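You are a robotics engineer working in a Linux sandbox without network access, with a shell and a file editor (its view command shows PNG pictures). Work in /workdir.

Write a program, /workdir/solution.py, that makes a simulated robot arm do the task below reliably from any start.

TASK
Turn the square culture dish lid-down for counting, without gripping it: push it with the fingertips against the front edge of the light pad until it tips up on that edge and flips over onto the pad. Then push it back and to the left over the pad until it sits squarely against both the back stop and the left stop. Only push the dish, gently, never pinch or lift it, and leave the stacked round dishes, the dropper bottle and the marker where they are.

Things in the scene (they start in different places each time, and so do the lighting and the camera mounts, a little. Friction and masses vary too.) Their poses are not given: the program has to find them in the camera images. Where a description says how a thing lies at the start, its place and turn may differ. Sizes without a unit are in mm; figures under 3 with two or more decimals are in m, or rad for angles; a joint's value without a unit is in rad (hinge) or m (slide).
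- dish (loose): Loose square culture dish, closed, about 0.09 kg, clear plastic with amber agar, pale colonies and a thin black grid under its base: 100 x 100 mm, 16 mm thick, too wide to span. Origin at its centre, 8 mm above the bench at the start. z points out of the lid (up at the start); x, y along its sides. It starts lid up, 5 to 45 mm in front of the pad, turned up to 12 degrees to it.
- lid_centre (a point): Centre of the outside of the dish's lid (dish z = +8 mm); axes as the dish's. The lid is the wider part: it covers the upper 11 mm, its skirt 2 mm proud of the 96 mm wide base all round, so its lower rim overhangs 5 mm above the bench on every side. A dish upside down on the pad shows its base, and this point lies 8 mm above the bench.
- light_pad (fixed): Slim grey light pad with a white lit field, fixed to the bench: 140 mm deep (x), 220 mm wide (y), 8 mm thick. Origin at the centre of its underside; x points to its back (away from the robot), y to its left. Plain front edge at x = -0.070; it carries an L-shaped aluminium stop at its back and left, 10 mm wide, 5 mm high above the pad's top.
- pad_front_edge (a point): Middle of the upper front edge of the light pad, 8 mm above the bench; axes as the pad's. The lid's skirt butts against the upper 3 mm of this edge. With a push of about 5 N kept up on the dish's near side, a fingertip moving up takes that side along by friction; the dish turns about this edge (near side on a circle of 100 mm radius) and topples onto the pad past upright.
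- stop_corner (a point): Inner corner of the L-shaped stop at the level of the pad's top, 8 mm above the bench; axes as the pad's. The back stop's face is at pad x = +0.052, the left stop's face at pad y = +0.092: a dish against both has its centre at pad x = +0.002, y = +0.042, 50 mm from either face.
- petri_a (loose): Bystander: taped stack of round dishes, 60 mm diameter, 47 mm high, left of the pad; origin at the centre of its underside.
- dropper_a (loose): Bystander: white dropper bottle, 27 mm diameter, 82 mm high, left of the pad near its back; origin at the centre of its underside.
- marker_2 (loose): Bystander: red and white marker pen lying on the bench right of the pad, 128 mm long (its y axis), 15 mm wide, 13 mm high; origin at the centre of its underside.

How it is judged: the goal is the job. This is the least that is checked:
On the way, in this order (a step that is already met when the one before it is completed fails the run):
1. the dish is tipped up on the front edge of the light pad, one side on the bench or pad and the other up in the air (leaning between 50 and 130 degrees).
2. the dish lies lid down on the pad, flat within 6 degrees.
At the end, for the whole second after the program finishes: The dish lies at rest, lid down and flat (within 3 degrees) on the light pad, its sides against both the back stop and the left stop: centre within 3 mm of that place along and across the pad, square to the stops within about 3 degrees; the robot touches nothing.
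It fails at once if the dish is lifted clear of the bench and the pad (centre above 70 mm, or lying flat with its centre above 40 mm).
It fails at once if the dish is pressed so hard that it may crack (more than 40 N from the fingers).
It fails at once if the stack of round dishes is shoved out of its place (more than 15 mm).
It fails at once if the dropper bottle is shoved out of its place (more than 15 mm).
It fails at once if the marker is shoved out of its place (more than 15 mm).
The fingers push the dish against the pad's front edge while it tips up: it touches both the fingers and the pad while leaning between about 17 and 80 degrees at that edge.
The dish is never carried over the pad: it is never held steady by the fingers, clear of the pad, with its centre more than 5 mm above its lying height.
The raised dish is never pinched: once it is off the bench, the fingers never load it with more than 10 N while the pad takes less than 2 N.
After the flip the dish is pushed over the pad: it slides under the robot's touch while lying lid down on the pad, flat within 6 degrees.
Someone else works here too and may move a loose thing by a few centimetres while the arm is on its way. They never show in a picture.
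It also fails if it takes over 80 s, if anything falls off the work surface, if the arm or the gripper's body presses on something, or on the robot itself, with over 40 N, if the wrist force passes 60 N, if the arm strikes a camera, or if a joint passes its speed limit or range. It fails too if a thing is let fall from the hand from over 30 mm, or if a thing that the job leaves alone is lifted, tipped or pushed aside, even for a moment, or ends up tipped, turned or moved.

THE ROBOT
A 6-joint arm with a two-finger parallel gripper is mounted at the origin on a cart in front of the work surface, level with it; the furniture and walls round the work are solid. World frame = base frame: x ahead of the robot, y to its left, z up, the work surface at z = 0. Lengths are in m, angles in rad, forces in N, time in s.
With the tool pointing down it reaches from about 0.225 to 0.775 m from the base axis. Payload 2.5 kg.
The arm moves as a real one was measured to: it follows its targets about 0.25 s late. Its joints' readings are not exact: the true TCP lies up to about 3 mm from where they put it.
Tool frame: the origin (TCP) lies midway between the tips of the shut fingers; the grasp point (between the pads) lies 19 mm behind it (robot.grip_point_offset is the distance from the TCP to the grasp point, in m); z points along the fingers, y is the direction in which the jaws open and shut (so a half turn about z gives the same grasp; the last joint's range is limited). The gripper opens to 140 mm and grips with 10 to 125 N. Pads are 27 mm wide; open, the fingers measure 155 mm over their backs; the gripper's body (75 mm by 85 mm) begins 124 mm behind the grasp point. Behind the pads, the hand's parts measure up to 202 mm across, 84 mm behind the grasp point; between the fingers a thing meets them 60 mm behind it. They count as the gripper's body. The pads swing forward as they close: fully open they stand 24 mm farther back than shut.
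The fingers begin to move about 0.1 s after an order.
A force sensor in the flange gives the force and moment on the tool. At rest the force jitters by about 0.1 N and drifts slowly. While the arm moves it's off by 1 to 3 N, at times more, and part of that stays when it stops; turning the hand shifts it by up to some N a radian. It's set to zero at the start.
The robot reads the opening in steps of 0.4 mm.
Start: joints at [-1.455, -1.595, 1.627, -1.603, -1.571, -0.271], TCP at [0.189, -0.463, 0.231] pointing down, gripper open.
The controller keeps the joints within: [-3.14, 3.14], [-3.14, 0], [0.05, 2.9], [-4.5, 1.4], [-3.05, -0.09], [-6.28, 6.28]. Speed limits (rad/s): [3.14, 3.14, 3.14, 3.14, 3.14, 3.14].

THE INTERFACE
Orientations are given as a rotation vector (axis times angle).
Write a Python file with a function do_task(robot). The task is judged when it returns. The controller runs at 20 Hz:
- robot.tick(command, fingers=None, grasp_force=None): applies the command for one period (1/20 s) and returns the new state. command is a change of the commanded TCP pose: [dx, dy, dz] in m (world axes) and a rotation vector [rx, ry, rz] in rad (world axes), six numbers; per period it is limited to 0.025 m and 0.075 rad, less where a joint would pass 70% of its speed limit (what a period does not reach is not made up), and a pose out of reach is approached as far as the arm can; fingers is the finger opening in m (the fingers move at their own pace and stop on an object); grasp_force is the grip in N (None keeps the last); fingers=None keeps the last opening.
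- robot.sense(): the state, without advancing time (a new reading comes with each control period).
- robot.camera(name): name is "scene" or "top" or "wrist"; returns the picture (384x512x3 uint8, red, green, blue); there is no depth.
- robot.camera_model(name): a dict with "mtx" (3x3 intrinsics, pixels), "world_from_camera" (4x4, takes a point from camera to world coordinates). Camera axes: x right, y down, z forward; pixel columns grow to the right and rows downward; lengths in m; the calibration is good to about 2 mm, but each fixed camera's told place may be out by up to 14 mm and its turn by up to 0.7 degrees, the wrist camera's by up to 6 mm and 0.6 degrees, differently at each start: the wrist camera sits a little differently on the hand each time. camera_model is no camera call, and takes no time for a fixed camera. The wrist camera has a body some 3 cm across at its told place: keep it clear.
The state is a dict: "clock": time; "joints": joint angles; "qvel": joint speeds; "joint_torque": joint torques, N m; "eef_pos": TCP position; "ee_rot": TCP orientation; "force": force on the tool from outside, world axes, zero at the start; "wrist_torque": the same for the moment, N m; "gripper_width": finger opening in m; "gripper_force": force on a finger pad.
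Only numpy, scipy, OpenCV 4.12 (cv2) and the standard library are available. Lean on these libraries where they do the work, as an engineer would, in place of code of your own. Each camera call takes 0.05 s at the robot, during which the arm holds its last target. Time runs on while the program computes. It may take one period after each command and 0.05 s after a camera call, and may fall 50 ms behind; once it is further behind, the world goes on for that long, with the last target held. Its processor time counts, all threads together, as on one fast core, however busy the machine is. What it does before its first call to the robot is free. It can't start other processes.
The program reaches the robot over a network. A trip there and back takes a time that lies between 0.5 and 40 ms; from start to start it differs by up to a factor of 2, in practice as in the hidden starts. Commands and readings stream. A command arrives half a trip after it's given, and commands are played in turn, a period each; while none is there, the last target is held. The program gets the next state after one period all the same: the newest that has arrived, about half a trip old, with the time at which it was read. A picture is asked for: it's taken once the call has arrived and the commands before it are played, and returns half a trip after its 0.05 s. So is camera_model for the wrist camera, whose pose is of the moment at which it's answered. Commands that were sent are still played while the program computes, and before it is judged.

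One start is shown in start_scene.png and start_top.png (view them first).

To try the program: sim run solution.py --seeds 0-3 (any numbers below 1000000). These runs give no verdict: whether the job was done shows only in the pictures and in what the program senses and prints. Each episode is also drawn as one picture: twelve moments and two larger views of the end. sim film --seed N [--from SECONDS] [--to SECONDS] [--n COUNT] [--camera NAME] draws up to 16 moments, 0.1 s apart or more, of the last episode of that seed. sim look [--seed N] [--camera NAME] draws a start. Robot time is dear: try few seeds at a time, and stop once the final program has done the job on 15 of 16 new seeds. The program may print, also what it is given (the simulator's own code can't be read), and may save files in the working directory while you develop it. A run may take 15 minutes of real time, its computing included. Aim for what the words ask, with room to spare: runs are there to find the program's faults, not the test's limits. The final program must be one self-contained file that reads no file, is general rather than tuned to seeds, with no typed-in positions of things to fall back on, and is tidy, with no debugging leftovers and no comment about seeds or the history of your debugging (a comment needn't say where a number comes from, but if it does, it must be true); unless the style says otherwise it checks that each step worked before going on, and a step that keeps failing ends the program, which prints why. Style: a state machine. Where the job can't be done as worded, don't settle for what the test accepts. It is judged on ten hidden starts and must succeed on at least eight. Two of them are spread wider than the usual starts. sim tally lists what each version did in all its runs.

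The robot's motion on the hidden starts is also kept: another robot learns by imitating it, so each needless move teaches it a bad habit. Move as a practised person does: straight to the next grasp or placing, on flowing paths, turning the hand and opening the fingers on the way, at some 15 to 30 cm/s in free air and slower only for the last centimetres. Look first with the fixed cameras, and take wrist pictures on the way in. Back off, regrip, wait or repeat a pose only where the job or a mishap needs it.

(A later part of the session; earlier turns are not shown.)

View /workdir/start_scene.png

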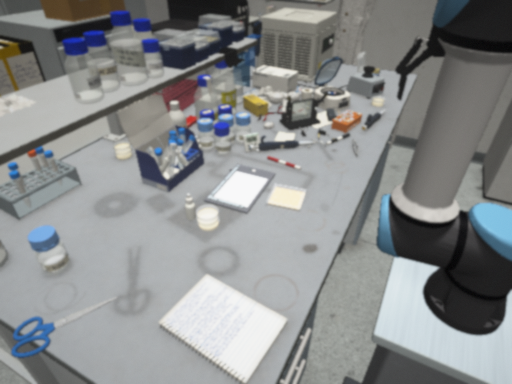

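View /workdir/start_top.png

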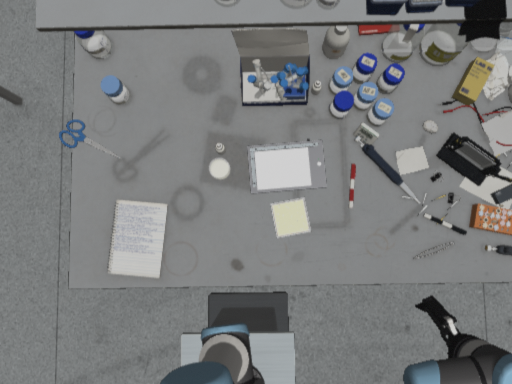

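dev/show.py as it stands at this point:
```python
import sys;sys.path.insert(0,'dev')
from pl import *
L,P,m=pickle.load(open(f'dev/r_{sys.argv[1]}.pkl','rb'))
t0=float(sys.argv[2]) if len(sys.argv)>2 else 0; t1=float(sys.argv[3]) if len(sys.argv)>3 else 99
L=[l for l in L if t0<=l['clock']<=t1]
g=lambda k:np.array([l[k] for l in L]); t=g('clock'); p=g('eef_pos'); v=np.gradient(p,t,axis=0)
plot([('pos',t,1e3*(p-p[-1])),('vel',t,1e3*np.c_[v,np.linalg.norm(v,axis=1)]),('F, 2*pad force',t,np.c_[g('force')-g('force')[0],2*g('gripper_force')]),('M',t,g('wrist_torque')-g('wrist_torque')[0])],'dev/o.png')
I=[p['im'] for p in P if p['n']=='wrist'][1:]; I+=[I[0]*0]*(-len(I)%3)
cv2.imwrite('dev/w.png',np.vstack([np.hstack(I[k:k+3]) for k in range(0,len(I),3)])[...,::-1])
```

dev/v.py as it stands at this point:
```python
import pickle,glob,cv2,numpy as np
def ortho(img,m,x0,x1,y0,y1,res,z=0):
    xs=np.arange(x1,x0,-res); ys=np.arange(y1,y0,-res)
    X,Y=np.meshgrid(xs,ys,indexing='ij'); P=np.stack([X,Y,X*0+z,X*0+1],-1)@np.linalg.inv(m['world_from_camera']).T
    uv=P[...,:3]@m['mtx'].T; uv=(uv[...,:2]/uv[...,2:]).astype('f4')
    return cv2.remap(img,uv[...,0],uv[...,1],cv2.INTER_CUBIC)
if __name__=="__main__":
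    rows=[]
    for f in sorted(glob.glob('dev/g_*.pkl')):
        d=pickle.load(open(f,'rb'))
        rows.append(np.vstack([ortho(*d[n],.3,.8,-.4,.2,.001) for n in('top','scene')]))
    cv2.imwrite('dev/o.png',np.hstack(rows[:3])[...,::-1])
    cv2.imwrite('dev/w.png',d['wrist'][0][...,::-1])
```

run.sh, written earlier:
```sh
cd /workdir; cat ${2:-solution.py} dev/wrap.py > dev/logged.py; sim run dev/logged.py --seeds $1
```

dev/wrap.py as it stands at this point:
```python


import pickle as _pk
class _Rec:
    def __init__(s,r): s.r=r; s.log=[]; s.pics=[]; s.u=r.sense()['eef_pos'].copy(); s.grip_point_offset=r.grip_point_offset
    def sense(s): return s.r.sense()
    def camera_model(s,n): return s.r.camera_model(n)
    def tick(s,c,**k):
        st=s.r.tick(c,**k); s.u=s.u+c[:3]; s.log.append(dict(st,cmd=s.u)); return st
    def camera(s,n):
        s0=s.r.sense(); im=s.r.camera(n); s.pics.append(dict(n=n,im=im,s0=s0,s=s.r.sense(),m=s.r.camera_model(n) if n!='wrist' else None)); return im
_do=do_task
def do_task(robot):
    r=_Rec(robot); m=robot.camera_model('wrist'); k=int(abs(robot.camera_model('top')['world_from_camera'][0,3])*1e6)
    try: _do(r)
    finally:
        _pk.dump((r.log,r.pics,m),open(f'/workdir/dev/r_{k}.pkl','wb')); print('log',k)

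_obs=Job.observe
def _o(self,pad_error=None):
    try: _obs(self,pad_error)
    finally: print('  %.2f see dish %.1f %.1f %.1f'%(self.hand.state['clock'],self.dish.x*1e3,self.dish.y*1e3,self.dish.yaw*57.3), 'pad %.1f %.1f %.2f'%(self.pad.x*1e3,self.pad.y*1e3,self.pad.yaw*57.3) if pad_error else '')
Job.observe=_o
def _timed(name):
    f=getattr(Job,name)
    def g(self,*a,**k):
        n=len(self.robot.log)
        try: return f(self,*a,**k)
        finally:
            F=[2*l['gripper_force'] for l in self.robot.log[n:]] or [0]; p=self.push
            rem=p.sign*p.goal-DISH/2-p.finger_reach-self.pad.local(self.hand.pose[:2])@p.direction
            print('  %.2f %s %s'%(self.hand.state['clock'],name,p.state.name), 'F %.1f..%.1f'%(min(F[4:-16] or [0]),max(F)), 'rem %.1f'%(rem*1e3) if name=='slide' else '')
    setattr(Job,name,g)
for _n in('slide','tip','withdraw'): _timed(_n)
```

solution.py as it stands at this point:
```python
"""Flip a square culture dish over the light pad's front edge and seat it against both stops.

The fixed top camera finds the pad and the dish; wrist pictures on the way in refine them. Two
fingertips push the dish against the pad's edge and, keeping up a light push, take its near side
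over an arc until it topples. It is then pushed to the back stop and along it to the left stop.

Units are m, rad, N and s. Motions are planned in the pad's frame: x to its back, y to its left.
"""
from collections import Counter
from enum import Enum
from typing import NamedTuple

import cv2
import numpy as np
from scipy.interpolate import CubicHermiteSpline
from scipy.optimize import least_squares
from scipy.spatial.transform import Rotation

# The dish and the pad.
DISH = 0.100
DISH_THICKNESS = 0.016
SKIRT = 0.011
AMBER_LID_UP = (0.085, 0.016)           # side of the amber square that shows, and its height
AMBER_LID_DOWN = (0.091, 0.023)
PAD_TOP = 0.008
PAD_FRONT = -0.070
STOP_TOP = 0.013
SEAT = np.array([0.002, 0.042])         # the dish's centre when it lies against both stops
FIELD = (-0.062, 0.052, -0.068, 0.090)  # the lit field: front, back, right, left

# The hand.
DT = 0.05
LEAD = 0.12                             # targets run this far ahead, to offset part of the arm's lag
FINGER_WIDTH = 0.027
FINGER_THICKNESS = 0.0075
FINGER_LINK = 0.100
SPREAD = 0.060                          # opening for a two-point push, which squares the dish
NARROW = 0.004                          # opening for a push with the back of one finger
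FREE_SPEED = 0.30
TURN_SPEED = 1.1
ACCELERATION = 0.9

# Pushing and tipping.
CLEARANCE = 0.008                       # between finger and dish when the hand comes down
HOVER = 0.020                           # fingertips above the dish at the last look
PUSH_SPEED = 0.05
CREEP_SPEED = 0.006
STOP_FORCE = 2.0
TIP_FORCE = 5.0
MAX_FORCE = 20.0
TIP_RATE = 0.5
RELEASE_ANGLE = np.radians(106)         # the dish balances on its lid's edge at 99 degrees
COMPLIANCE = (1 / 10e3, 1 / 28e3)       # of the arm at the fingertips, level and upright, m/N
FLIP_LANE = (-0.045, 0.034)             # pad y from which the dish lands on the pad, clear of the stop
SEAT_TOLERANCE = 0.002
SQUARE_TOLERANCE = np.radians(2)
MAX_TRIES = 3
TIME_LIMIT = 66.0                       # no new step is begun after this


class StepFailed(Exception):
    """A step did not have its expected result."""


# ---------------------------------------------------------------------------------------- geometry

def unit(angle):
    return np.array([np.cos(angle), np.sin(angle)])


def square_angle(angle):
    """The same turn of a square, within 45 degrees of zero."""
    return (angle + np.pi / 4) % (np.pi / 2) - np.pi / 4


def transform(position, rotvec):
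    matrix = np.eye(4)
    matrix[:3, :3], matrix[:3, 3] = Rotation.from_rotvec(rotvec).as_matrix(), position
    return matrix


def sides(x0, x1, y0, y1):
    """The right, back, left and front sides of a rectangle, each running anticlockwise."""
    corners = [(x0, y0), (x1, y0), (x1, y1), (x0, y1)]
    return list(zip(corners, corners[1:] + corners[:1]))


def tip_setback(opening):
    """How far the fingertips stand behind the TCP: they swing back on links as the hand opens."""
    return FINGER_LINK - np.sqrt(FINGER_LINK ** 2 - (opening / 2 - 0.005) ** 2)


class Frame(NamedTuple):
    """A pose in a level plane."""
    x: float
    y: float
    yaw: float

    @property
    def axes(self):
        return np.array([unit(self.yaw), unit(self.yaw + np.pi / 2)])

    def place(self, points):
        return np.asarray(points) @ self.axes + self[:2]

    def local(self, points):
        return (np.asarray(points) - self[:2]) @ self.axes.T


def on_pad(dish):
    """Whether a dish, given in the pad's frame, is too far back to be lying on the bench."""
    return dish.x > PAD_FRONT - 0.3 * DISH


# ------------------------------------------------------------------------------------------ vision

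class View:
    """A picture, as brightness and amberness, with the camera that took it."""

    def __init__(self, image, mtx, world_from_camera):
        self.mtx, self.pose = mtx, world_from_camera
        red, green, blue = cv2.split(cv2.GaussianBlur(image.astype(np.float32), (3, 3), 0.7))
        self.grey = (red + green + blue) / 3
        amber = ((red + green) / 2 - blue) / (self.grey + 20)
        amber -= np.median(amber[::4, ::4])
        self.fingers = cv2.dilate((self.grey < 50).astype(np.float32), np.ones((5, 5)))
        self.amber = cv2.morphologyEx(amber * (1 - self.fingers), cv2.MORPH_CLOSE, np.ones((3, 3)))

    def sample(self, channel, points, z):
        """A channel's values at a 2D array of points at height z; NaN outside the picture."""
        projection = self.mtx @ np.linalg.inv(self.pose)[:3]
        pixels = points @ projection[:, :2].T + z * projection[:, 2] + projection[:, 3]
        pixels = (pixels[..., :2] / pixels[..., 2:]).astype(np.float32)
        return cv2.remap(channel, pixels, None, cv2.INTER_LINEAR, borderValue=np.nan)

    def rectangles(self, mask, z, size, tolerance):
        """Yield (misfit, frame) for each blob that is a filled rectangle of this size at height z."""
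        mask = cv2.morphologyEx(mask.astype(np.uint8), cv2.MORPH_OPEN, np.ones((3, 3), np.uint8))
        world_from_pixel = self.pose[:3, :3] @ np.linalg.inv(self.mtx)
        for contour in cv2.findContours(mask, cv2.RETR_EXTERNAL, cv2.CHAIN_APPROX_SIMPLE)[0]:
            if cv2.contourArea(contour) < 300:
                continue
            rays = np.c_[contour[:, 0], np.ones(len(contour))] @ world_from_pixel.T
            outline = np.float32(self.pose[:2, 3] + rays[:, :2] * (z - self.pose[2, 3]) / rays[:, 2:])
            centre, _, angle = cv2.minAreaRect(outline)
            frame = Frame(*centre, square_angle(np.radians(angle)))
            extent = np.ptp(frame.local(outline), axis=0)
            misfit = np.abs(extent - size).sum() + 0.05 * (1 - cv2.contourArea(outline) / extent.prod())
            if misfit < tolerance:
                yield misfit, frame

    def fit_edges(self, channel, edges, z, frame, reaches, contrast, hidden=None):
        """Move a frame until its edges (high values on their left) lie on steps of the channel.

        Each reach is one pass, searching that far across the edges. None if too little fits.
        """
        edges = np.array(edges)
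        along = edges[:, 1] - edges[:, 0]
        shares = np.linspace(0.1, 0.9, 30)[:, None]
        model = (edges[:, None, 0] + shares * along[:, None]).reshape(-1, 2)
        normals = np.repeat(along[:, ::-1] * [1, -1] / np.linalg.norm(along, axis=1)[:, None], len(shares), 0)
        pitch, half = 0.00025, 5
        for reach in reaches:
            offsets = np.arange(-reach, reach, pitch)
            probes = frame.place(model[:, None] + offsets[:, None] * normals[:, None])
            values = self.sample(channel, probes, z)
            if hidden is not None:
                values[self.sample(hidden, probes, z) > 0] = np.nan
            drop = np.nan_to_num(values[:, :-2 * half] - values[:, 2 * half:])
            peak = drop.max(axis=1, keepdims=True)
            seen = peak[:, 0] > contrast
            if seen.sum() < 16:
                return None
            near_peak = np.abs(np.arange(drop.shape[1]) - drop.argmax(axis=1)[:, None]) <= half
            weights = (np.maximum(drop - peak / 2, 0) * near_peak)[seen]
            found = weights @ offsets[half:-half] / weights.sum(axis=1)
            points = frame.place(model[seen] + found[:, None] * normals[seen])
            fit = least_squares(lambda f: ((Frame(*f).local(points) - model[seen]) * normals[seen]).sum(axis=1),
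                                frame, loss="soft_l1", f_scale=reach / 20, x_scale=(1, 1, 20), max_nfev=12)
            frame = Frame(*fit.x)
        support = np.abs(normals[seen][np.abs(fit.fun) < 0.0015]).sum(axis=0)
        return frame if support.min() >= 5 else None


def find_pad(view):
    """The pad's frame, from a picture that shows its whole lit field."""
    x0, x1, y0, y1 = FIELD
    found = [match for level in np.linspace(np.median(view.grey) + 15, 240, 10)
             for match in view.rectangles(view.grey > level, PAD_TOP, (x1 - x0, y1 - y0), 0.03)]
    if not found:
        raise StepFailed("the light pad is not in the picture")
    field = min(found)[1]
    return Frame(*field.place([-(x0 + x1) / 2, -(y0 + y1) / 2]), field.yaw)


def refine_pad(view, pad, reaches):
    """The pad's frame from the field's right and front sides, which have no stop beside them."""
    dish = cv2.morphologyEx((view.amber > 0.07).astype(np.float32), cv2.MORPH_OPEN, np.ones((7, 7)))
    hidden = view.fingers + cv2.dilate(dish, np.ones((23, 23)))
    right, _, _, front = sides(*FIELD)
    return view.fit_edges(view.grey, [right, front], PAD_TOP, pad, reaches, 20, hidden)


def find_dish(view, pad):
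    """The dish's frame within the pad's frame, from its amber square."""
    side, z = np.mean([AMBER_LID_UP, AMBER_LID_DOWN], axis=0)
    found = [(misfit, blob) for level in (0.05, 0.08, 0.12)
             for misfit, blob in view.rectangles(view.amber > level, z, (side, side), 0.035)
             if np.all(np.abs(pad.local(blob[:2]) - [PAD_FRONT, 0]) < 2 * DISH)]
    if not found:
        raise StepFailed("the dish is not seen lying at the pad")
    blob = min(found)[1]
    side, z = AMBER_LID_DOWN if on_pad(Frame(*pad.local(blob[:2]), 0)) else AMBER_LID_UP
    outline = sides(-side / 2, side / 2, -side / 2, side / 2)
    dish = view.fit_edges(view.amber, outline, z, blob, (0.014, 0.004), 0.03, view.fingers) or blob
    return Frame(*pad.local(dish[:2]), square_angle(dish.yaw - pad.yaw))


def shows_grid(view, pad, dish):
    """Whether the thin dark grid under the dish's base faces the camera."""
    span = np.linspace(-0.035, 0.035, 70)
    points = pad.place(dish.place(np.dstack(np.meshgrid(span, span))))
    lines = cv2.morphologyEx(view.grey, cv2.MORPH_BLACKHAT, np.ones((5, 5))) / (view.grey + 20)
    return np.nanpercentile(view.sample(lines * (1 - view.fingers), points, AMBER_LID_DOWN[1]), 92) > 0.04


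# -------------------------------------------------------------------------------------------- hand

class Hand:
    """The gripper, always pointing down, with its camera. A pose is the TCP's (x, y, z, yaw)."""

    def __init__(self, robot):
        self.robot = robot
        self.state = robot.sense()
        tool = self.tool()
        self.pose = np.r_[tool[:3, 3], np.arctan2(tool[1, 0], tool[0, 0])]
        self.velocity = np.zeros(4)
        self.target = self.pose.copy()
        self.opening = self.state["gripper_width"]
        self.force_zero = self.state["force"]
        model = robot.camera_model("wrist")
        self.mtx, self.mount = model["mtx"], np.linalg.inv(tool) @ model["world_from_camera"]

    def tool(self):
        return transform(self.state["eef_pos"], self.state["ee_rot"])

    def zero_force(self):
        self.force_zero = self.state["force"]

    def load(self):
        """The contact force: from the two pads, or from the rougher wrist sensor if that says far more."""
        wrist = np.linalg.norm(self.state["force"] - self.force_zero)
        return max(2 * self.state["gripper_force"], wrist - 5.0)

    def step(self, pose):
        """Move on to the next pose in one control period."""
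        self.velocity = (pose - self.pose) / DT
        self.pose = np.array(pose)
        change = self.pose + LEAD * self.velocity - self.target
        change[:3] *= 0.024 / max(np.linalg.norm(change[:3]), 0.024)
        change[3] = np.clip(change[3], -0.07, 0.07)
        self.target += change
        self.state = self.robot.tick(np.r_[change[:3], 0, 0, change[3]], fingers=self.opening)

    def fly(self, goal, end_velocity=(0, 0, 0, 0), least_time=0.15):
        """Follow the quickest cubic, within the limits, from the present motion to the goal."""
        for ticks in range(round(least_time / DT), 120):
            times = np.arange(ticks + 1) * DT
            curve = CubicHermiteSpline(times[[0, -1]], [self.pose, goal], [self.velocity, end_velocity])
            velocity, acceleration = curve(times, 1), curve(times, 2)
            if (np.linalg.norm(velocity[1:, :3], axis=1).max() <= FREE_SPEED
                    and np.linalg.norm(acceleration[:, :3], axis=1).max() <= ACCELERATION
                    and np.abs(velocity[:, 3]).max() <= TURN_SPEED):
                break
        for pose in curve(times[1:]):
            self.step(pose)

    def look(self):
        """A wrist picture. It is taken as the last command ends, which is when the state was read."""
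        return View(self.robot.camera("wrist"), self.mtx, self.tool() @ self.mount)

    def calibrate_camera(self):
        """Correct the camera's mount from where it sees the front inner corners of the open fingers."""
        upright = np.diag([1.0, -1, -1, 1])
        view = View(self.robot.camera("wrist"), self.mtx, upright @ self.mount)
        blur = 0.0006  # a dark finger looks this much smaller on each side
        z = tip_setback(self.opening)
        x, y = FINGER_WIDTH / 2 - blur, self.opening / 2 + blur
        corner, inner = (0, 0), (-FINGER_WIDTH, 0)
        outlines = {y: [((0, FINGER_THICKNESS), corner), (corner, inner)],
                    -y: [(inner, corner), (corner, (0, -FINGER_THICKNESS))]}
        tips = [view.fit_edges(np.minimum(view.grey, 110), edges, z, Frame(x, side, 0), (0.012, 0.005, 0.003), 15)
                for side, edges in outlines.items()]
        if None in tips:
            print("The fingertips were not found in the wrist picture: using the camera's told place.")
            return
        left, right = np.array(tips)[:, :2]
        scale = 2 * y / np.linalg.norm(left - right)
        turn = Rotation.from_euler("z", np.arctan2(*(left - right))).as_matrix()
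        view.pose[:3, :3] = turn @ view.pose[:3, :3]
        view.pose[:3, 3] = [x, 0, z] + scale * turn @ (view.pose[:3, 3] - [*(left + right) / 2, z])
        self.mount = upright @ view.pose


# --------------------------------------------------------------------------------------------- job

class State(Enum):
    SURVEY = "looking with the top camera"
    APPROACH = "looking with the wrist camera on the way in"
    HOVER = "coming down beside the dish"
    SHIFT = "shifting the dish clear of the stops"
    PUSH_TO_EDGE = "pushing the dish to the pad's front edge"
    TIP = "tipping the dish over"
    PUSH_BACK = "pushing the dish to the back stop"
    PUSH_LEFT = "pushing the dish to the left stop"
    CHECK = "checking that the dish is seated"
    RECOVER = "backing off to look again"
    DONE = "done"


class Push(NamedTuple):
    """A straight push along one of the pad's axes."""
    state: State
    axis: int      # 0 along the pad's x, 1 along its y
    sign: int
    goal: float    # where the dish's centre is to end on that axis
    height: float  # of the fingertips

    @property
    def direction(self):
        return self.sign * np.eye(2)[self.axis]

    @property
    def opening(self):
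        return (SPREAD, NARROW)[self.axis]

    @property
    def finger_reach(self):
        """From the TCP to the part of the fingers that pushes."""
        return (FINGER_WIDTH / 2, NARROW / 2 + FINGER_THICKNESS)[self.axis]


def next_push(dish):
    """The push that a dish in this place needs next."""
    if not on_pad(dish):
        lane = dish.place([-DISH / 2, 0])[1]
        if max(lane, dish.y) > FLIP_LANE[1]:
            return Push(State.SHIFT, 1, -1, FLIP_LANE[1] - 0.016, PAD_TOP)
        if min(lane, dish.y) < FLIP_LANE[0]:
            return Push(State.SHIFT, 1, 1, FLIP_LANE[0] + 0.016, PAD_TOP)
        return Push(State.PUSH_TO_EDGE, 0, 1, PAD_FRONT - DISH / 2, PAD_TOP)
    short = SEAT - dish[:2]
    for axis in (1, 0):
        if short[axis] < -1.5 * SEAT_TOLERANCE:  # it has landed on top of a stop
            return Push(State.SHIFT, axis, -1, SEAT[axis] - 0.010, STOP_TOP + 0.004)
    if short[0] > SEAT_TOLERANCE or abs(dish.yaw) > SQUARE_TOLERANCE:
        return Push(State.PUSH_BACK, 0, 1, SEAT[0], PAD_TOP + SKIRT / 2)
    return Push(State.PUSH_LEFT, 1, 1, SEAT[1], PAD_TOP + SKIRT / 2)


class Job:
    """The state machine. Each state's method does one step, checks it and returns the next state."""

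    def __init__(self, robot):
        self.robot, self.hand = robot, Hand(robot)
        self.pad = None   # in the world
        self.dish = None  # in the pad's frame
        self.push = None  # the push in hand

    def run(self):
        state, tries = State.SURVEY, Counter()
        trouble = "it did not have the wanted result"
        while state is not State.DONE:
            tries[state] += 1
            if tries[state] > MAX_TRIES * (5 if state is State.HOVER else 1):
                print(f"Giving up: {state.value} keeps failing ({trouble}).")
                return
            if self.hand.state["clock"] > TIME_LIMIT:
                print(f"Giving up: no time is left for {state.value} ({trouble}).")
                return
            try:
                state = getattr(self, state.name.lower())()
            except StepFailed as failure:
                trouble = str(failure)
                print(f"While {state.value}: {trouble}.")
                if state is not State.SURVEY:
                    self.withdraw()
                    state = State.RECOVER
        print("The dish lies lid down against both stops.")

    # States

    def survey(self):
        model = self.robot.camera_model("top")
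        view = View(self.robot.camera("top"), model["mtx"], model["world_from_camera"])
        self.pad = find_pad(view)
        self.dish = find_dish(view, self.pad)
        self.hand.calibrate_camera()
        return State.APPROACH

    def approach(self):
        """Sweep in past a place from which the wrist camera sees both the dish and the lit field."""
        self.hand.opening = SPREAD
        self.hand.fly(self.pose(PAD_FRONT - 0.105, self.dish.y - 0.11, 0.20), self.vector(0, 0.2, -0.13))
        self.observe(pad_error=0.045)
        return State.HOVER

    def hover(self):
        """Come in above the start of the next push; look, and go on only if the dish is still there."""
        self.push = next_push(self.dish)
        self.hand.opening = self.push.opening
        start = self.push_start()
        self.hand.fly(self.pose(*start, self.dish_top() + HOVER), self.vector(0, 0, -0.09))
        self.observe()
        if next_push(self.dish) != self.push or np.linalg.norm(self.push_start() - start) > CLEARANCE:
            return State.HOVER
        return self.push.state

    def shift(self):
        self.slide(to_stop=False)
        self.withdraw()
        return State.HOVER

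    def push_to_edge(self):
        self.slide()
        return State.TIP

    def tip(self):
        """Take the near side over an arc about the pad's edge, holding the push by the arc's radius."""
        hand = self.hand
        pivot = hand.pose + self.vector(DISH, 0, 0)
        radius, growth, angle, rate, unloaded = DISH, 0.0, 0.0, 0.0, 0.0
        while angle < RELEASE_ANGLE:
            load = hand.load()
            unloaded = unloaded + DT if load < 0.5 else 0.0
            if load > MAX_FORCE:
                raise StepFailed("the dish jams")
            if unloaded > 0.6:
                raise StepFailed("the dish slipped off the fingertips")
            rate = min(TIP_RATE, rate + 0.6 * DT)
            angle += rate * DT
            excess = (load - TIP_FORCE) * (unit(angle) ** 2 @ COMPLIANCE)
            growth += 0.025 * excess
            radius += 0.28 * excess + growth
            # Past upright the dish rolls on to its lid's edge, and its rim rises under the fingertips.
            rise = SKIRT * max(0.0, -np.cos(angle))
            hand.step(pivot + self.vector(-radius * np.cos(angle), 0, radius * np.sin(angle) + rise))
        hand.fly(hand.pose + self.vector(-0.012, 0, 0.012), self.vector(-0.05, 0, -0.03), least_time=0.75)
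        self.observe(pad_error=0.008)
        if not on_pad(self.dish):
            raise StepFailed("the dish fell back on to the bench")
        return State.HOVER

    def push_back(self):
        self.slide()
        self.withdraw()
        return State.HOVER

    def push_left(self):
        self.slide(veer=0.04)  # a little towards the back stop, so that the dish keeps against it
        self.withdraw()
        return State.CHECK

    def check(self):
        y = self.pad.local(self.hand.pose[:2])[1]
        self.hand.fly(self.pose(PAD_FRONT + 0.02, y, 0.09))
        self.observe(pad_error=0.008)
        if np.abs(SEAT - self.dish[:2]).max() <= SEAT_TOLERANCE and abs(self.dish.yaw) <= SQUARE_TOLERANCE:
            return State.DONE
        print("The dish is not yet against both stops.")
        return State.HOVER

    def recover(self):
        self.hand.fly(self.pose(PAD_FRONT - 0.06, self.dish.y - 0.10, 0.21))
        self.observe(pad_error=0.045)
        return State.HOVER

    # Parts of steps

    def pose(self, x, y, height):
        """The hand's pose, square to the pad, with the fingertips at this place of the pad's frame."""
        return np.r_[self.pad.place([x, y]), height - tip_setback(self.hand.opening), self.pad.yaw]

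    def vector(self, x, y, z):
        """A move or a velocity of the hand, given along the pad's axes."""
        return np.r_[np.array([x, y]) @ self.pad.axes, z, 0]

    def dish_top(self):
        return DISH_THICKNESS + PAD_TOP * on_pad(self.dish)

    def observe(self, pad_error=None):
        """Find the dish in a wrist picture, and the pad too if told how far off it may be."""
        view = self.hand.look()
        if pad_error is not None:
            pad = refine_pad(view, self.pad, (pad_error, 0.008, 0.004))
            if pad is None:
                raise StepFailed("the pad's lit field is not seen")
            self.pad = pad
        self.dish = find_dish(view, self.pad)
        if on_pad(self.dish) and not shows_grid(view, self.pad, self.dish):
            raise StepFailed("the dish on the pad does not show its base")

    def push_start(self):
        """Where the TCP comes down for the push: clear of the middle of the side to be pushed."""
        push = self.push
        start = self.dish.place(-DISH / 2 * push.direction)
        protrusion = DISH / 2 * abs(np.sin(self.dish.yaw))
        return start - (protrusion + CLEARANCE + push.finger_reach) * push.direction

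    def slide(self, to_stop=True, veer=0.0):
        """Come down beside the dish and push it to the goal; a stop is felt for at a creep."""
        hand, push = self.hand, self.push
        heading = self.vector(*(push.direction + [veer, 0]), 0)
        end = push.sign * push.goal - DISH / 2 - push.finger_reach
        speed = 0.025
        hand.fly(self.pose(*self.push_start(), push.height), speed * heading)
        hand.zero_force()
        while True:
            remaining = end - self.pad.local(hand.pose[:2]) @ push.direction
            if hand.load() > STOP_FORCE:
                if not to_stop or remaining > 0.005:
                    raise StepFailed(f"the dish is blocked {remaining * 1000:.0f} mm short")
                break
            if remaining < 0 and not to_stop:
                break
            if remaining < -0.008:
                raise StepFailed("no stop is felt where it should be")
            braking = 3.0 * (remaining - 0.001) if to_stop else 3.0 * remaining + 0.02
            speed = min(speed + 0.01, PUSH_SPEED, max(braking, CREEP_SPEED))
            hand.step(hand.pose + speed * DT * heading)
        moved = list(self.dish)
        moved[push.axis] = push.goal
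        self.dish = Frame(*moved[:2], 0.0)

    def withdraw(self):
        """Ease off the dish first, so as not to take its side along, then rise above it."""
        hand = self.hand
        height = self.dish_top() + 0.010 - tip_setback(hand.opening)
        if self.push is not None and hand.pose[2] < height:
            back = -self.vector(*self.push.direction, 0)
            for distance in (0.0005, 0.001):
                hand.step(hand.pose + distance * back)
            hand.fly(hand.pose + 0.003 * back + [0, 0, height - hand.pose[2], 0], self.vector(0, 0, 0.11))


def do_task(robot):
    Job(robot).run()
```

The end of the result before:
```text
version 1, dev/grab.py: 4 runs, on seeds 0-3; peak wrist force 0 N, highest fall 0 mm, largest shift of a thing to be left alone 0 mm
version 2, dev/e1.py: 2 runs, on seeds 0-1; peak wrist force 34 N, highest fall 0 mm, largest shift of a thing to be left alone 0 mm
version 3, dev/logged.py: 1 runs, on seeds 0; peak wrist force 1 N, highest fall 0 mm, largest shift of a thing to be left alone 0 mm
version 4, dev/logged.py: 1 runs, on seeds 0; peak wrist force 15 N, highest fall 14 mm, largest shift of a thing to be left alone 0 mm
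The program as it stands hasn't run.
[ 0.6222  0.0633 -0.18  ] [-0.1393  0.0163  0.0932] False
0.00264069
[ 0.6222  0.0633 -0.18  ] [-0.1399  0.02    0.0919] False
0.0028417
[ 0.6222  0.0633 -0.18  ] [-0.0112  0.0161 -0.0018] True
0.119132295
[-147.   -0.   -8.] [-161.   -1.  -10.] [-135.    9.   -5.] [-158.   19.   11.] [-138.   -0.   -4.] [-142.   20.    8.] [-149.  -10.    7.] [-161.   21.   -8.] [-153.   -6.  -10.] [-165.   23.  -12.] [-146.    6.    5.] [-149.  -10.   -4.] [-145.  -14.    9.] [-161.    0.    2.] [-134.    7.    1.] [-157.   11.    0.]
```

```bash
cd /workdir; python3 - <<'E'
s=open('solution.py').read()
s=s.replace('''def refine_pad(view, pad, reaches):
    """The pad's frame from the field's right and front sides, which have no stop beside them."""
''','''def refine_pad(view, pad, rough):
    """The pad's frame from the sides of its lit field, as far as fingers and dish leave them in view."""
''')
s=s.replace('''    right, _, _, front = sides(*FIELD)
    return view.fit_edges(view.grey, [right, front], PAD_TOP, pad, reaches, 20, hidden)
''','''    right, back, left, front = sides(*FIELD)
    if rough:  # a wide search could take a stop for the back or the left side
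        pad = view.fit_edges(view.grey, [right, front], PAD_TOP, pad, (0.045, 0.01), 20, hidden) or pad
    pad = view.fit_edges(view.grey, [right, back, left, front], PAD_TOP, pad, (0.007, 0.004), 15, hidden)
    if pad is None:
        raise StepFailed("the pad's lit field is not seen")
    return pad
''')
s=s.replace('''    def observe(self, pad_error=None):
        """Find the dish in a wrist picture, and the pad too if told how far off it may be."""
        view = self.hand.look()
        if pad_error is not None:
            pad = refine_pad(view, self.pad, (pad_error, 0.008, 0.004))
            if pad is None:
                raise StepFailed("the pad's lit field is not seen")
            self.pad = pad
''','''    def observe(self, pad_too=False, rough=False):
        """Find the dish in a wrist picture; the pad too where it is in view."""
        view = self.hand.look()
        if pad_too:
            self.pad = refine_pad(view, self.pad, rough)
''')
s=s.replace("pad_error=0.045","pad_too=True, rough=True").replace("pad_error=0.008","pad_too=True")
open('solution.py','w').write(s)
s=open('dev/wrap.py').read()
s=s.replace("def _o(self,pad_error=None):\n    try: _obs(self,pad_error)","def _o(self,**pad_error):\n    try: _obs(self,**pad_error)")
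open('dev/wrap.py','w').write(s)
E
sh dev/run.sh 0-1; python3 dev/show.py 440886
```

View /workdir/dev/o.png

View /workdir/dev/w.png

```text
seed 0: ran (18.22 s)
  peaks (forces smoothed over 0.04 s; joint_speed as a share of its limit): {'wrist_N': 8.61, 'joint_speed': 0.23}
  printed:
      2.51 see dish -139.3 16.6 5.2 pad 622.1 63.0 -10.33
      3.41 see dish -140.1 20.3 5.3 
      5.46 slide PUSH_TO_EDGE F 0.0..2.3 rem -1.1
      10.31 see dish -11.2 17.7 -0.2 pad 621.6 61.0 -10.26
      10.31 tip PUSH_TO_EDGE F 3.6..7.0 
      10.96 see dish -11.5 17.6 -0.2 
      12.91 slide PUSH_BACK F 0.0..2.8 rem -1.5
      13.31 withdraw PUSH_BACK F 0.0..6.1 
      14.16 see dish 2.3 16.3 -0.0 
      15.81 slide PUSH_LEFT F 0.0..2.1 rem 1.8
      16.21 withdraw PUSH_LEFT F 0.0..3.8 
      16.86 see dish 1.7 40.2 0.2 pad 622.2 61.0 -10.42
    The dish lies lid down against both stops.
    log 440886
seed 1: ran (25.77 s)
  peaks (forces smoothed over 0.04 s; joint_speed as a share of its limit): {'wrist_N': 12.58, 'joint_speed': 0.23}
  printed:
      2.31 see dish -154.2 -1.9 -2.7 pad 646.7 34.1 11.26
      3.21 see dish -154.5 3.3 -2.1 
      5.71 slide PUSH_TO_EDGE F 0.0..5.3 rem -2.4
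      10.56 see dish -10.4 5.9 0.0 pad 647.6 32.8 11.20
      10.56 tip PUSH_TO_EDGE F 2.7..10.1 
      11.21 see dish -10.6 6.4 0.0 
      13.21 slide PUSH_BACK F 0.0..4.6 rem -1.9
      13.61 withdraw PUSH_BACK F 0.0..8.0 
      14.46 see dish 2.4 4.7 0.0 
      16.51 slide PUSH_LEFT F 0.0..2.3 rem 0.8
      16.91 withdraw PUSH_LEFT F 0.0..3.9 
      17.56 see dish 1.5 39.9 0.1 pad 648.4 33.5 11.11
    The dish is not yet against both stops.
      18.32 see dish 2.0 39.1 0.2 
      19.57 slide PUSH_LEFT F 0.0..2.7 rem 1.2
      19.97 withdraw PUSH_LEFT F 0.0..4.2 
      20.62 see dish 1.5 39.9 0.1 pad 648.4 33.5 11.11
    The dish is not yet against both stops.
      21.37 see dish 2.0 39.1 0.2 
      22.62 slide PUSH_LEFT F 0.0..2.6 rem 1.2
      23.02 withdraw PUSH_LEFT F 0.0..4.2 
      23.67 see dish 1.5 39.8 0.1 pad 648.4 33.5 11.08
    The dish is not yet against both stops.
      24.42 see dish 2.0 39.1 0.2 
    Giving up: pushing the dish to the left stop keeps failing (it did not have the wanted result).
    log 430768
seed 0 drawn, picture: /workdir/pics/film_10_0.png
seed 1 drawn, picture: /workdir/pics/film_10_1.png
2 run
```

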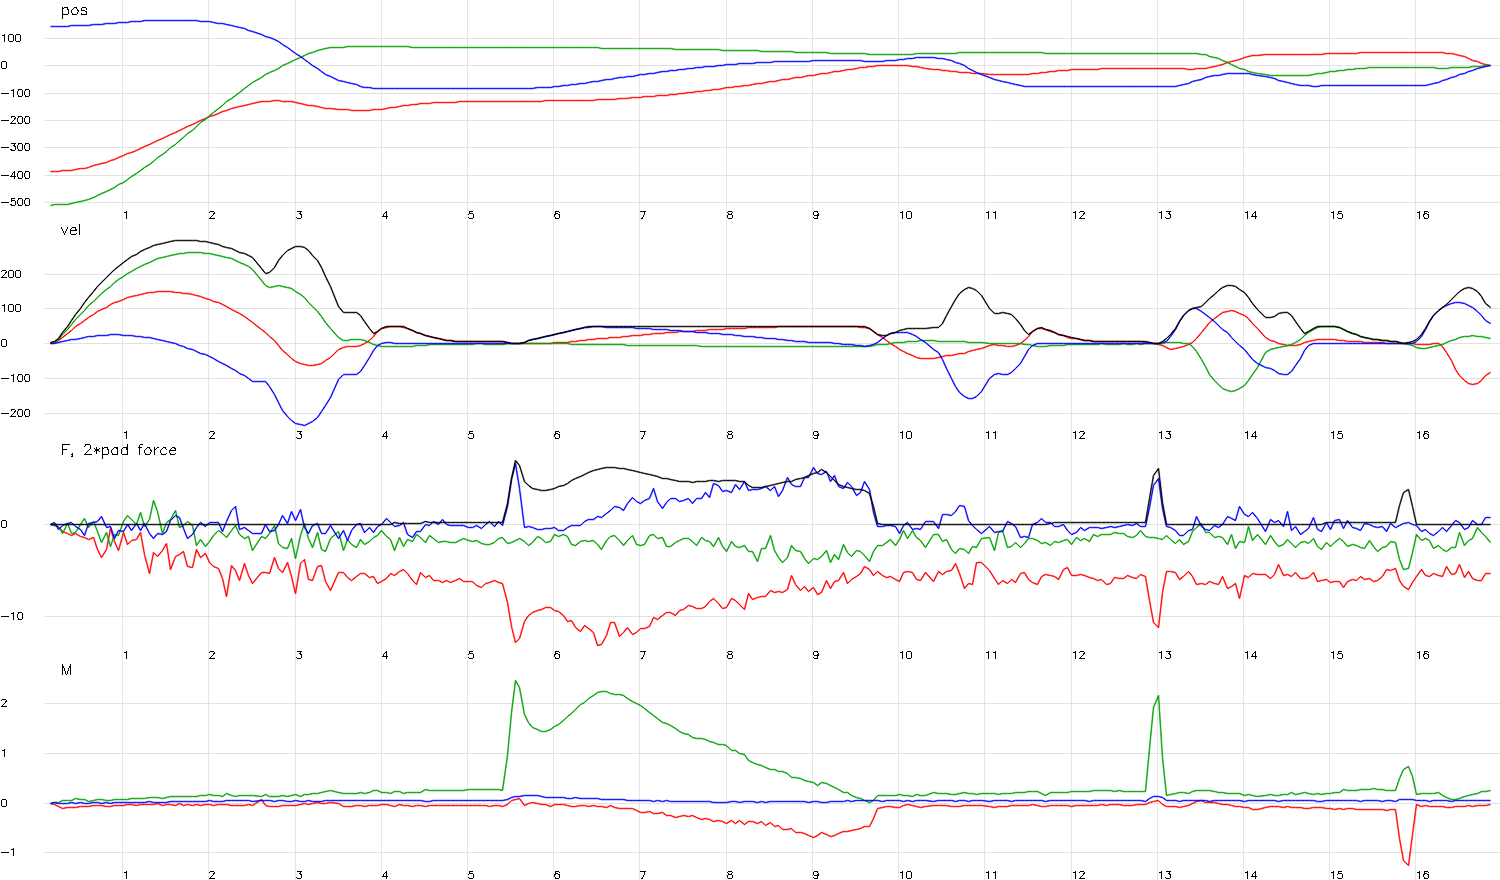

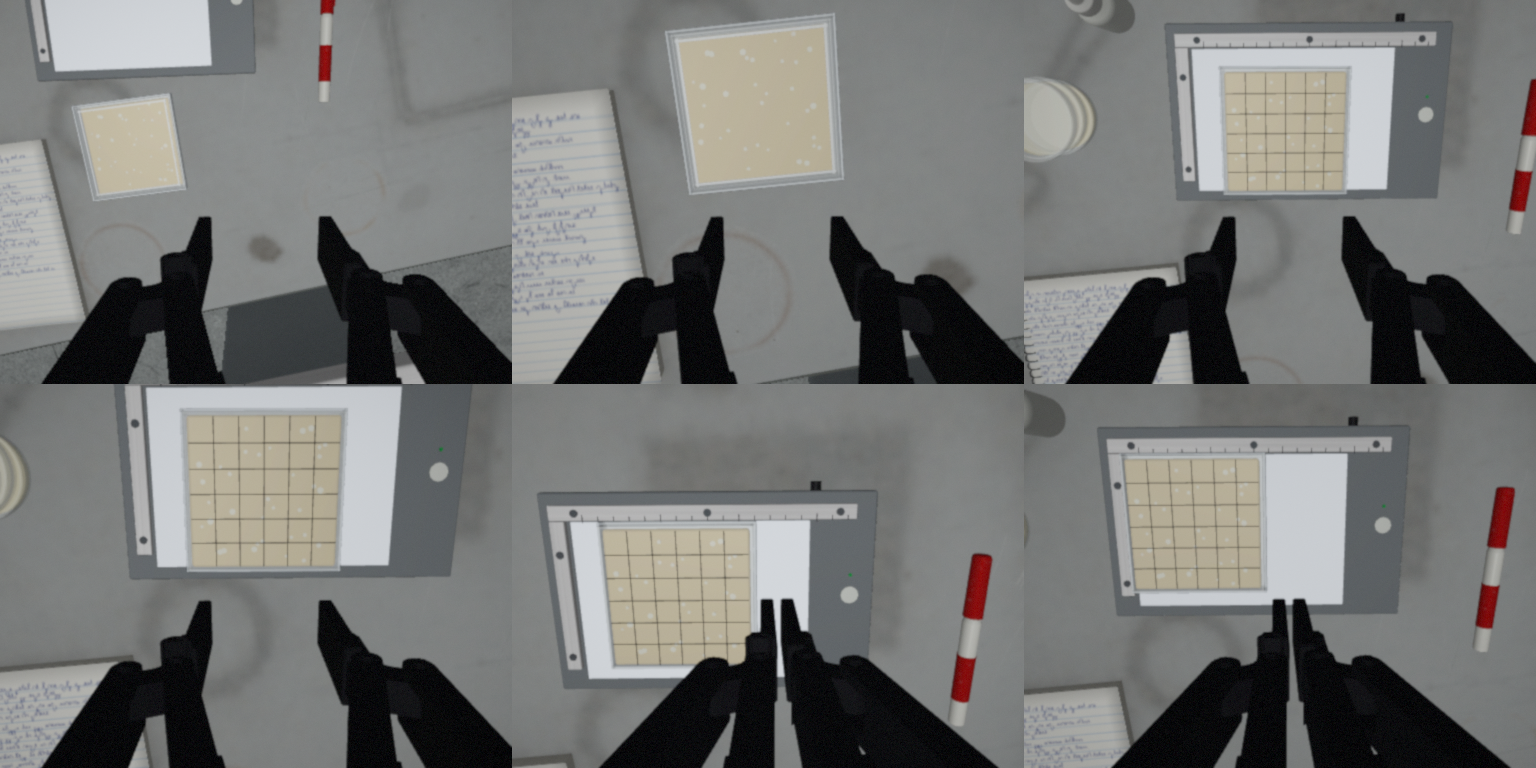

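```bash
cd /workdir; cat > dev/fin.py <<'E'
import sys,pickle; sys.path[:0]=['.','dev']
from solution import *
from v import ortho
class R:
    def __init__(s,p,m): s.p=p; s.m=m
    def sense(s): return s.p['s0']
    def camera(s,n): return s.p['im']
    def camera_model(s,n): return s.m
def load(k):
    L,P,m=pickle.load(open(f'dev/r_{k}.pkl','rb'))
    pad=find_pad(View(P[0]['im'],P[0]['m']['mtx'],P[0]['m']['world_from_camera']))
    r=R(P[1],m);h=Hand(r);h.calibrate_camera(); V=[]
    for p in P[2:]:
        r.p=p;h.state=p['s0']; V.append((p,h.look()))
    return L,V,refine_pad(V[0][1],pad,True)
def orth(p,v,pad,z,res=1/6000,box=(-.075,.075,-.115,.115)):
    return ortho(p['im'],dict(mtx=v.mtx,world_from_camera=np.linalg.inv(transform([pad.x,pad.y,0],[0,0,pad.yaw]))@v.pose),*box,res,z)
if __name__=='__main__':
    out=[]
    for k,i in ((440886,5),(430768,5)):
        L,V,pad=load(k); print([round(l['gripper_width']*1e3,1) for l in L[255:330:3]])
        p,v=V[i]; pad=refine_pad(v,pad,False); o=orth(p,v,pad,.008)[:900,:1380].copy()
        for y in (110,102,92,90,-8,-68,-110): cv2.line(o,(int((115-y)*6),0),(int((115-y)*6),900),(255,0,0),1) 
        for x in (70,52,-48,-62,-70): cv2.line(o,(0,int((75-x)*6)),(1380,int((75-x)*6)),(255,0,0),1)
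        out.append(o)
    cv2.imwrite('dev/o.png',np.vstack(out)[...,::-1])
E
python3 dev/fin.py
```

View /workdir/dev/o.png

```text
[60.1, 60.1, 60.1, 25.3, 3.8, 3.8, 3.8, 3.8, 3.8, 3.8, 3.8, 3.8, 3.8, 3.8, 3.8, 3.8, 3.8, 3.8, 3.8, 3.8, 3.8, 3.8, 3.8, 3.8, 3.8]
[60.1, 60.1, 60.1, 60.1, 60.1, 25.3, 3.8, 3.8, 3.8, 3.8, 3.8, 3.8, 3.8, 3.8, 3.8, 3.8, 3.8, 3.8, 3.8, 3.8, 3.8, 3.8, 3.8, 3.8, 3.8]
```

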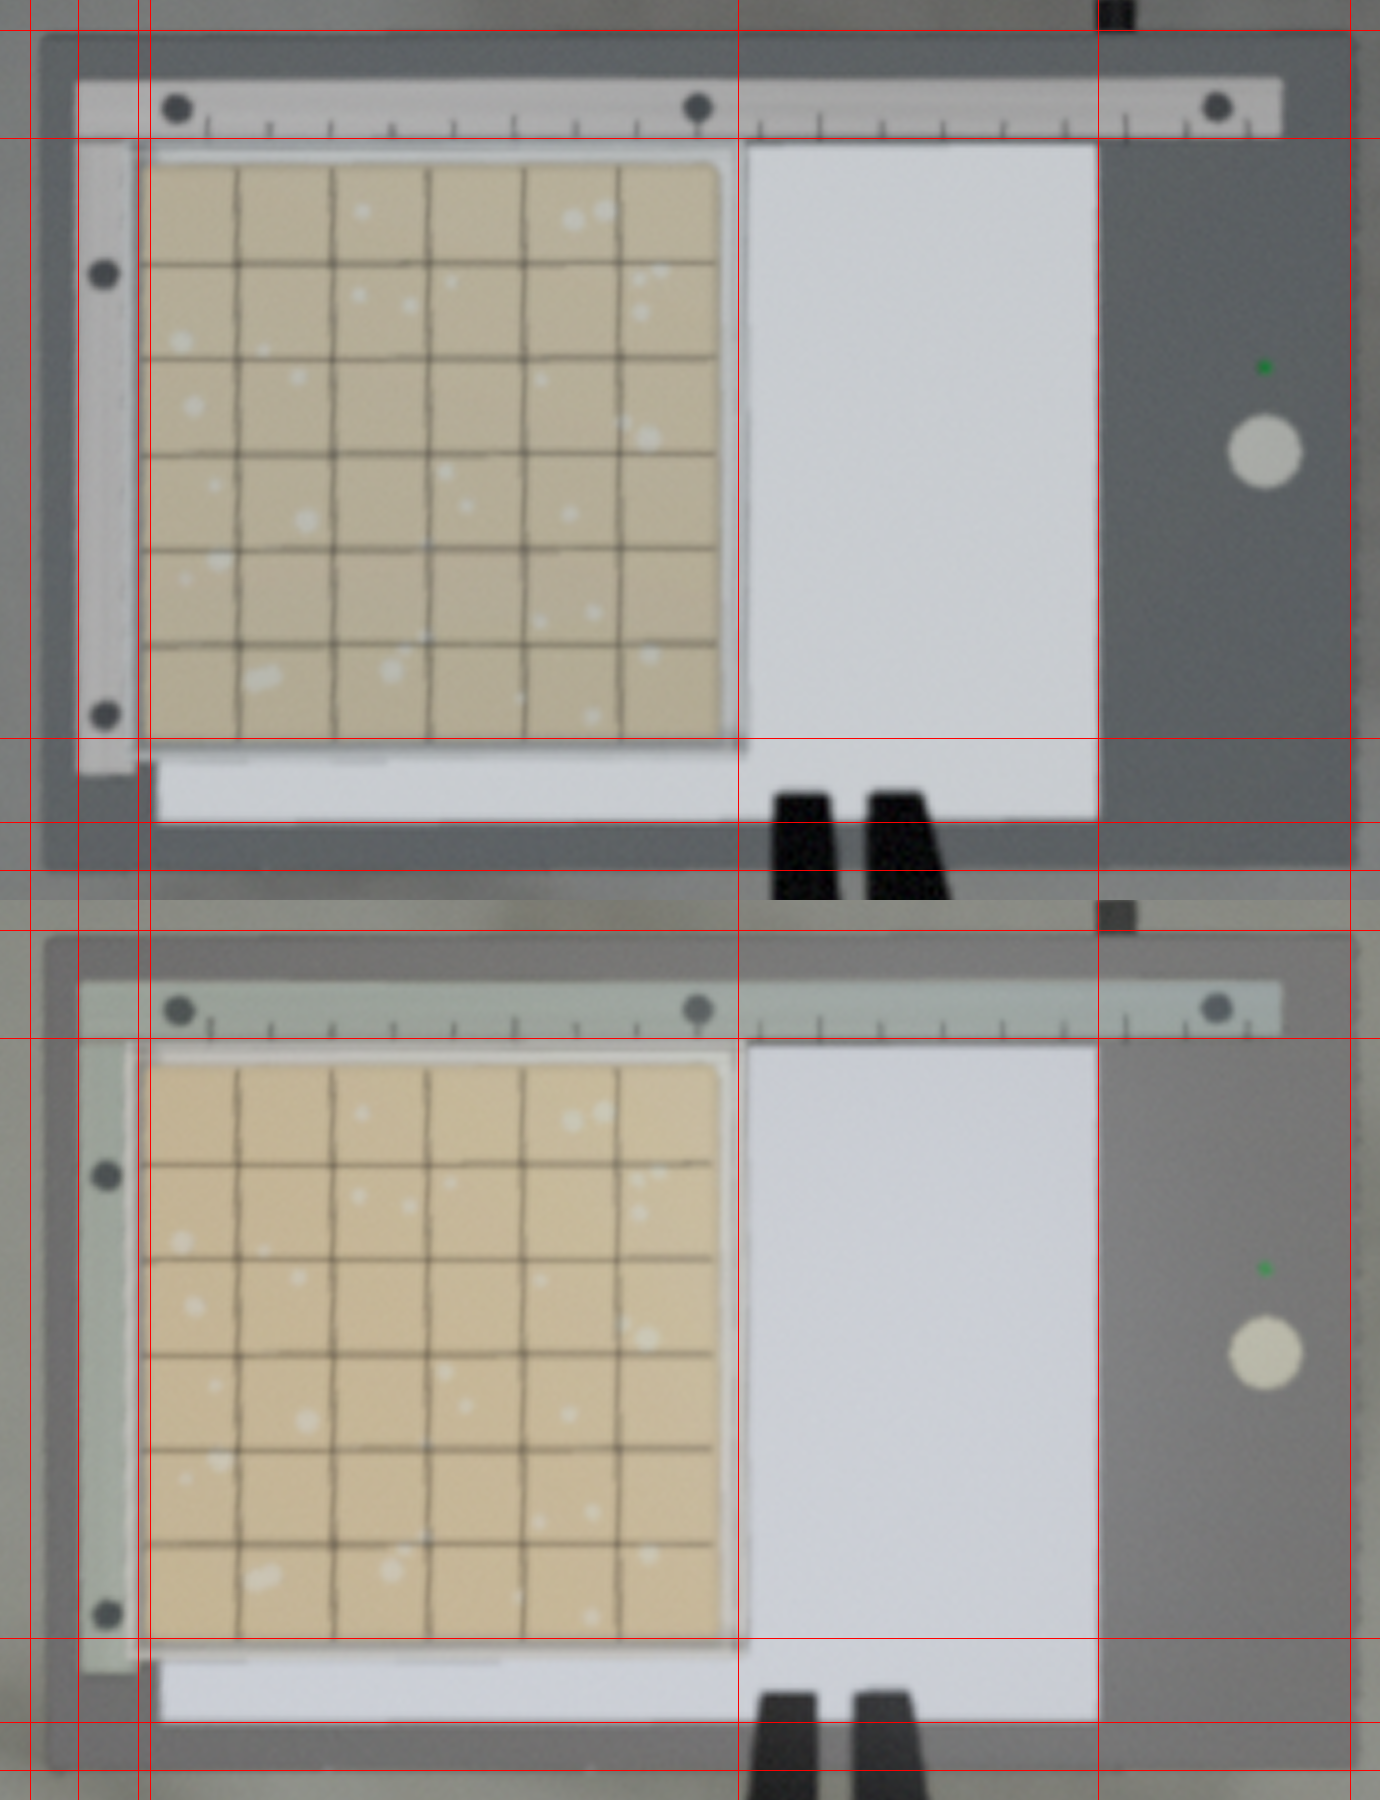

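```bash
cd /workdir; python3 - <<'E'
s=open('solution.py').read()
s=s.replace("FIELD = (-0.062, 0.052, -0.068, 0.090)  #","FIELD = (-0.062, 0.052, -0.0667, 0.0905)  #")
s=s.replace("CREEP_SPEED = 0.006","CREEP_SPEED = 0.005").replace("STOP_FORCE = 2.0","STOP_FORCE = 1.5")
s=s.replace("braking = 3.0 * (remaining - 0.001) if to_stop else 3.0 * remaining + 0.02","braking = 3.0 * remaining + (0.0 if to_stop else 0.02)")
s=s.replace("self.dish.y - 0.11, 0.20), self.vector(0, 0.2, -0.13))","self.dish.y - 0.12, 0.19), self.vector(0, 0.22, -0.09))")
open('solution.py','w').write(s)
s=open('dev/wrap.py').read()
s=s.replace("'rem %.1f'%(rem*1e3)","'rem %.1f slideF %.2f'%(rem*1e3,np.median(F[-14:]))")
open('dev/wrap.py','w').write(s)
E
sh dev/run.sh 2-7
```

```text
seed 2: ran (18.32 s)
  peaks (forces smoothed over 0.04 s; joint_speed as a share of its limit): {'wrist_N': 8.69, 'joint_speed': 0.21}
  printed:
      2.21 see dish -145.5 10.6 -8.3 pad 625.5 -8.2 -8.22
      3.16 see dish -145.6 16.6 -10.2 
      5.56 slide PUSH_TO_EDGE F 0.0..2.9 rem -2.2 slideF 0.26
      10.41 see dish -10.5 27.1 -0.1 pad 626.4 -10.3 -8.17
      10.41 tip PUSH_TO_EDGE F 3.5..7.0 
      11.06 see dish -10.8 27.9 -0.1 
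      12.91 slide PUSH_BACK F 0.0..3.4 rem -1.3 slideF 0.21
      13.31 withdraw PUSH_BACK F 0.0..5.9 
      14.16 see dish 2.4 26.0 0.0 
      15.91 slide PUSH_LEFT F 0.0..2.0 rem -0.5 slideF 0.29
      16.31 withdraw PUSH_LEFT F 0.0..3.3 
      16.96 see dish 1.2 41.5 0.3 pad 627.4 -10.2 -8.50
    The dish lies lid down against both stops.
    log 424053
seed 3: ran (18.51 s)
  peaks (forces smoothed over 0.04 s; joint_speed as a share of its limit): {'wrist_N': 7.34, 'joint_speed': 0.24}
  printed:
      1.86 see dish -161.7 -1.0 -4.3 pad 634.5 -70.5 2.66
      2.81 see dish -160.7 3.5 -7.8 
      5.51 slide PUSH_TO_EDGE F 0.0..2.3 rem -2.4 slideF 0.32
      10.36 see dish -10.3 11.9 -0.1 pad 635.6 -72.1 2.62
      10.36 tip PUSH_TO_EDGE F 3.9..6.2 
      11.01 see dish -10.5 12.2 -0.1 
      12.91 slide PUSH_BACK F 0.0..2.5 rem -1.5 slideF 0.20
      13.31 withdraw PUSH_BACK F 0.0..5.0 
      14.16 see dish 2.3 10.6 -0.2 
      16.11 slide PUSH_LEFT F 0.0..2.4 rem 0.1 slideF 0.34
      16.51 withdraw PUSH_LEFT F 0.0..3.6 
      17.16 see dish 1.5 41.3 0.2 pad 636.4 -72.0 2.48
    The dish lies lid down against both stops.
    log 438373
seed 4: ran (18.51 s)
  peaks (forces smoothed over 0.04 s; joint_speed as a share of its limit): {'wrist_N': 9.26, 'joint_speed': 0.2}
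  printed:
      2.16 see dish -145.9 -3.0 -6.2 pad 664.6 -21.6 -8.55
      3.06 see dish -144.9 1.9 -7.5 
      5.51 slide PUSH_TO_EDGE F 0.0..3.3 rem -2.7 slideF 0.46
      10.36 see dish -9.3 10.0 -0.1 pad 665.6 -23.7 -8.53
      10.36 tip PUSH_TO_EDGE F 3.3..7.4 
      11.01 see dish -9.6 10.4 -0.1 
      12.91 slide PUSH_BACK F 0.0..2.7 rem -1.6 slideF 0.28
      13.31 withdraw PUSH_BACK F 0.0..5.3 
      14.16 see dish 2.4 8.7 0.1 
      16.11 slide PUSH_LEFT F 0.0..2.2 rem 0.3 slideF 0.50
      16.51 withdraw PUSH_LEFT F 0.0..3.5 
      17.16 see dish 1.4 41.2 0.2 pad 666.6 -23.8 -8.69
    The dish lies lid down against both stops.
    log 434293
seed 5: stopped at 1.96 s: the program stopped with an error, or used up its computing time (1.96 s)
  peaks (forces smoothed over 0.04 s; joint_speed as a share of its limit): {'wrist_N': 0.72, 'joint_speed': 0.21}
  printed:
    Traceback (most recent call last):
      File "/workdir/dev/logged.py", line 387, in run
        state = getattr(self, state.name.lower())()
      File "/workdir/dev/logged.py", line 410, in approach
        self.observe(pad_too=True, rough=True)
        ~~~~~~~~~~~~^^^^^^^^^^^^^^^^^^^^^^^^^^
      File "/workdir/dev/logged.py", line 570, in _o
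        try: _obs(self,**pad_error)
             ~~~~^^^^^^^^^^^^^^^^^^
      File "/workdir/dev/logged.py", line 500, in observe
        self.pad = refine_pad(view, self.pad, rough)
                   ~~~~~~~~~~^^^^^^^^^^^^^^^^^^^^^^^
      File "/workdir/dev/logged.py", line 205, in refine_pad
        raise StepFailed("the pad's lit field is not seen")
    program.StepFailed: the pad's lit field is not seen
    
    During handling of the above exception, another exception occurred:
    
    Traceback (most recent call last):
      File "/workdir/dev/logged.py", line 564, in do_task
        try: _do(r)
             ~~~^^^
      File "/workdir/dev/logged.py", line 549, in do_task
        Job(robot).run()
        ~~~~~~~~~~~~~~^^
      File "/workdir/dev/logged.py", line 392, in run
        self.withdraw()
        ~~~~~~~~~~~~~^^
      File "/workdir/dev/logged.py", line 580, in g
        rem=p.sign*p.goal-DISH/2-p.finger_reach-self.pad.local(self.hand.pose[:2])@p.direction
            ^^^^^^
    AttributeError: 'NoneType' object has no attribute 'sign'
      1.91 see dish -162.5 0.2 -9.9 pad 586.7 -21.3 -5.56
    While looking with the wrist camera on the way in: the pad's lit field is not seen.
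    log 410195
seed 6: ran (17.77 s)
  peaks (forces smoothed over 0.04 s; joint_speed as a share of its limit): {'wrist_N': 8.15, 'joint_speed': 0.21}
  printed:
      1.76 see dish -136.1 6.9 -2.8 pad 566.0 -48.4 -2.04
      2.66 see dish -133.7 11.6 -3.9 
      4.81 slide PUSH_TO_EDGE F 0.0..2.3 rem -2.6 slideF 0.28
      9.66 see dish -11.1 15.9 -0.1 pad 567.0 -49.7 -2.03
      9.66 tip PUSH_TO_EDGE F 3.6..6.6 
      10.31 see dish -11.3 16.3 -0.1 
      12.26 slide PUSH_BACK F 0.0..1.9 rem -1.7 slideF 0.20
      12.66 withdraw PUSH_BACK F 0.0..4.6 
      13.51 see dish 2.0 15.2 -0.1 
      15.37 slide PUSH_LEFT F 0.0..2.3 rem 0.1 slideF 0.30
      15.77 withdraw PUSH_LEFT F 0.0..3.6 
      16.42 see dish 1.6 41.2 0.1 pad 568.0 -49.7 -2.22
    The dish lies lid down against both stops.
    log 414547
seed 7: ran (18.57 s)
  peaks (forces smoothed over 0.04 s; joint_speed as a share of its limit): {'wrist_N': 8.17, 'joint_speed': 0.22}
  printed:
      1.76 see dish -156.0 16.7 8.1 pad 585.0 -82.5 -5.15
      2.71 see dish -153.4 23.2 7.3 
      5.51 slide PUSH_TO_EDGE F 0.0..2.4 rem -3.6 slideF 0.24
      10.36 see dish -11.0 16.7 -0.1 pad 586.7 -83.6 -5.08
      10.36 tip PUSH_TO_EDGE F 3.6..6.6 
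      11.01 see dish -11.1 17.5 -0.0 
      13.02 slide PUSH_BACK F 0.0..2.5 rem -2.0 slideF 0.18
      13.42 withdraw PUSH_BACK F 0.0..5.1 
      14.27 see dish 2.6 15.7 0.1 
      16.17 slide PUSH_LEFT F 0.0..1.8 rem -0.2 slideF 0.25
      16.57 withdraw PUSH_LEFT F 0.0..3.1 
      17.22 see dish 1.5 41.1 0.1 pad 587.6 -83.4 -5.32
    The dish lies lid down against both stops.
    log 429480
seed 2 drawn, picture: /workdir/pics/film_16_2.png
seed 3 drawn, picture: /workdir/pics/film_16_3.png
seed 4 drawn, picture: /workdir/pics/film_16_4.png
seed 5 drawn, picture: /workdir/pics/film_16_5.png
seed 6 drawn, picture: /workdir/pics/film_16_6.png
seed 7 drawn, picture: /workdir/pics/film_16_7.png
6 run
```

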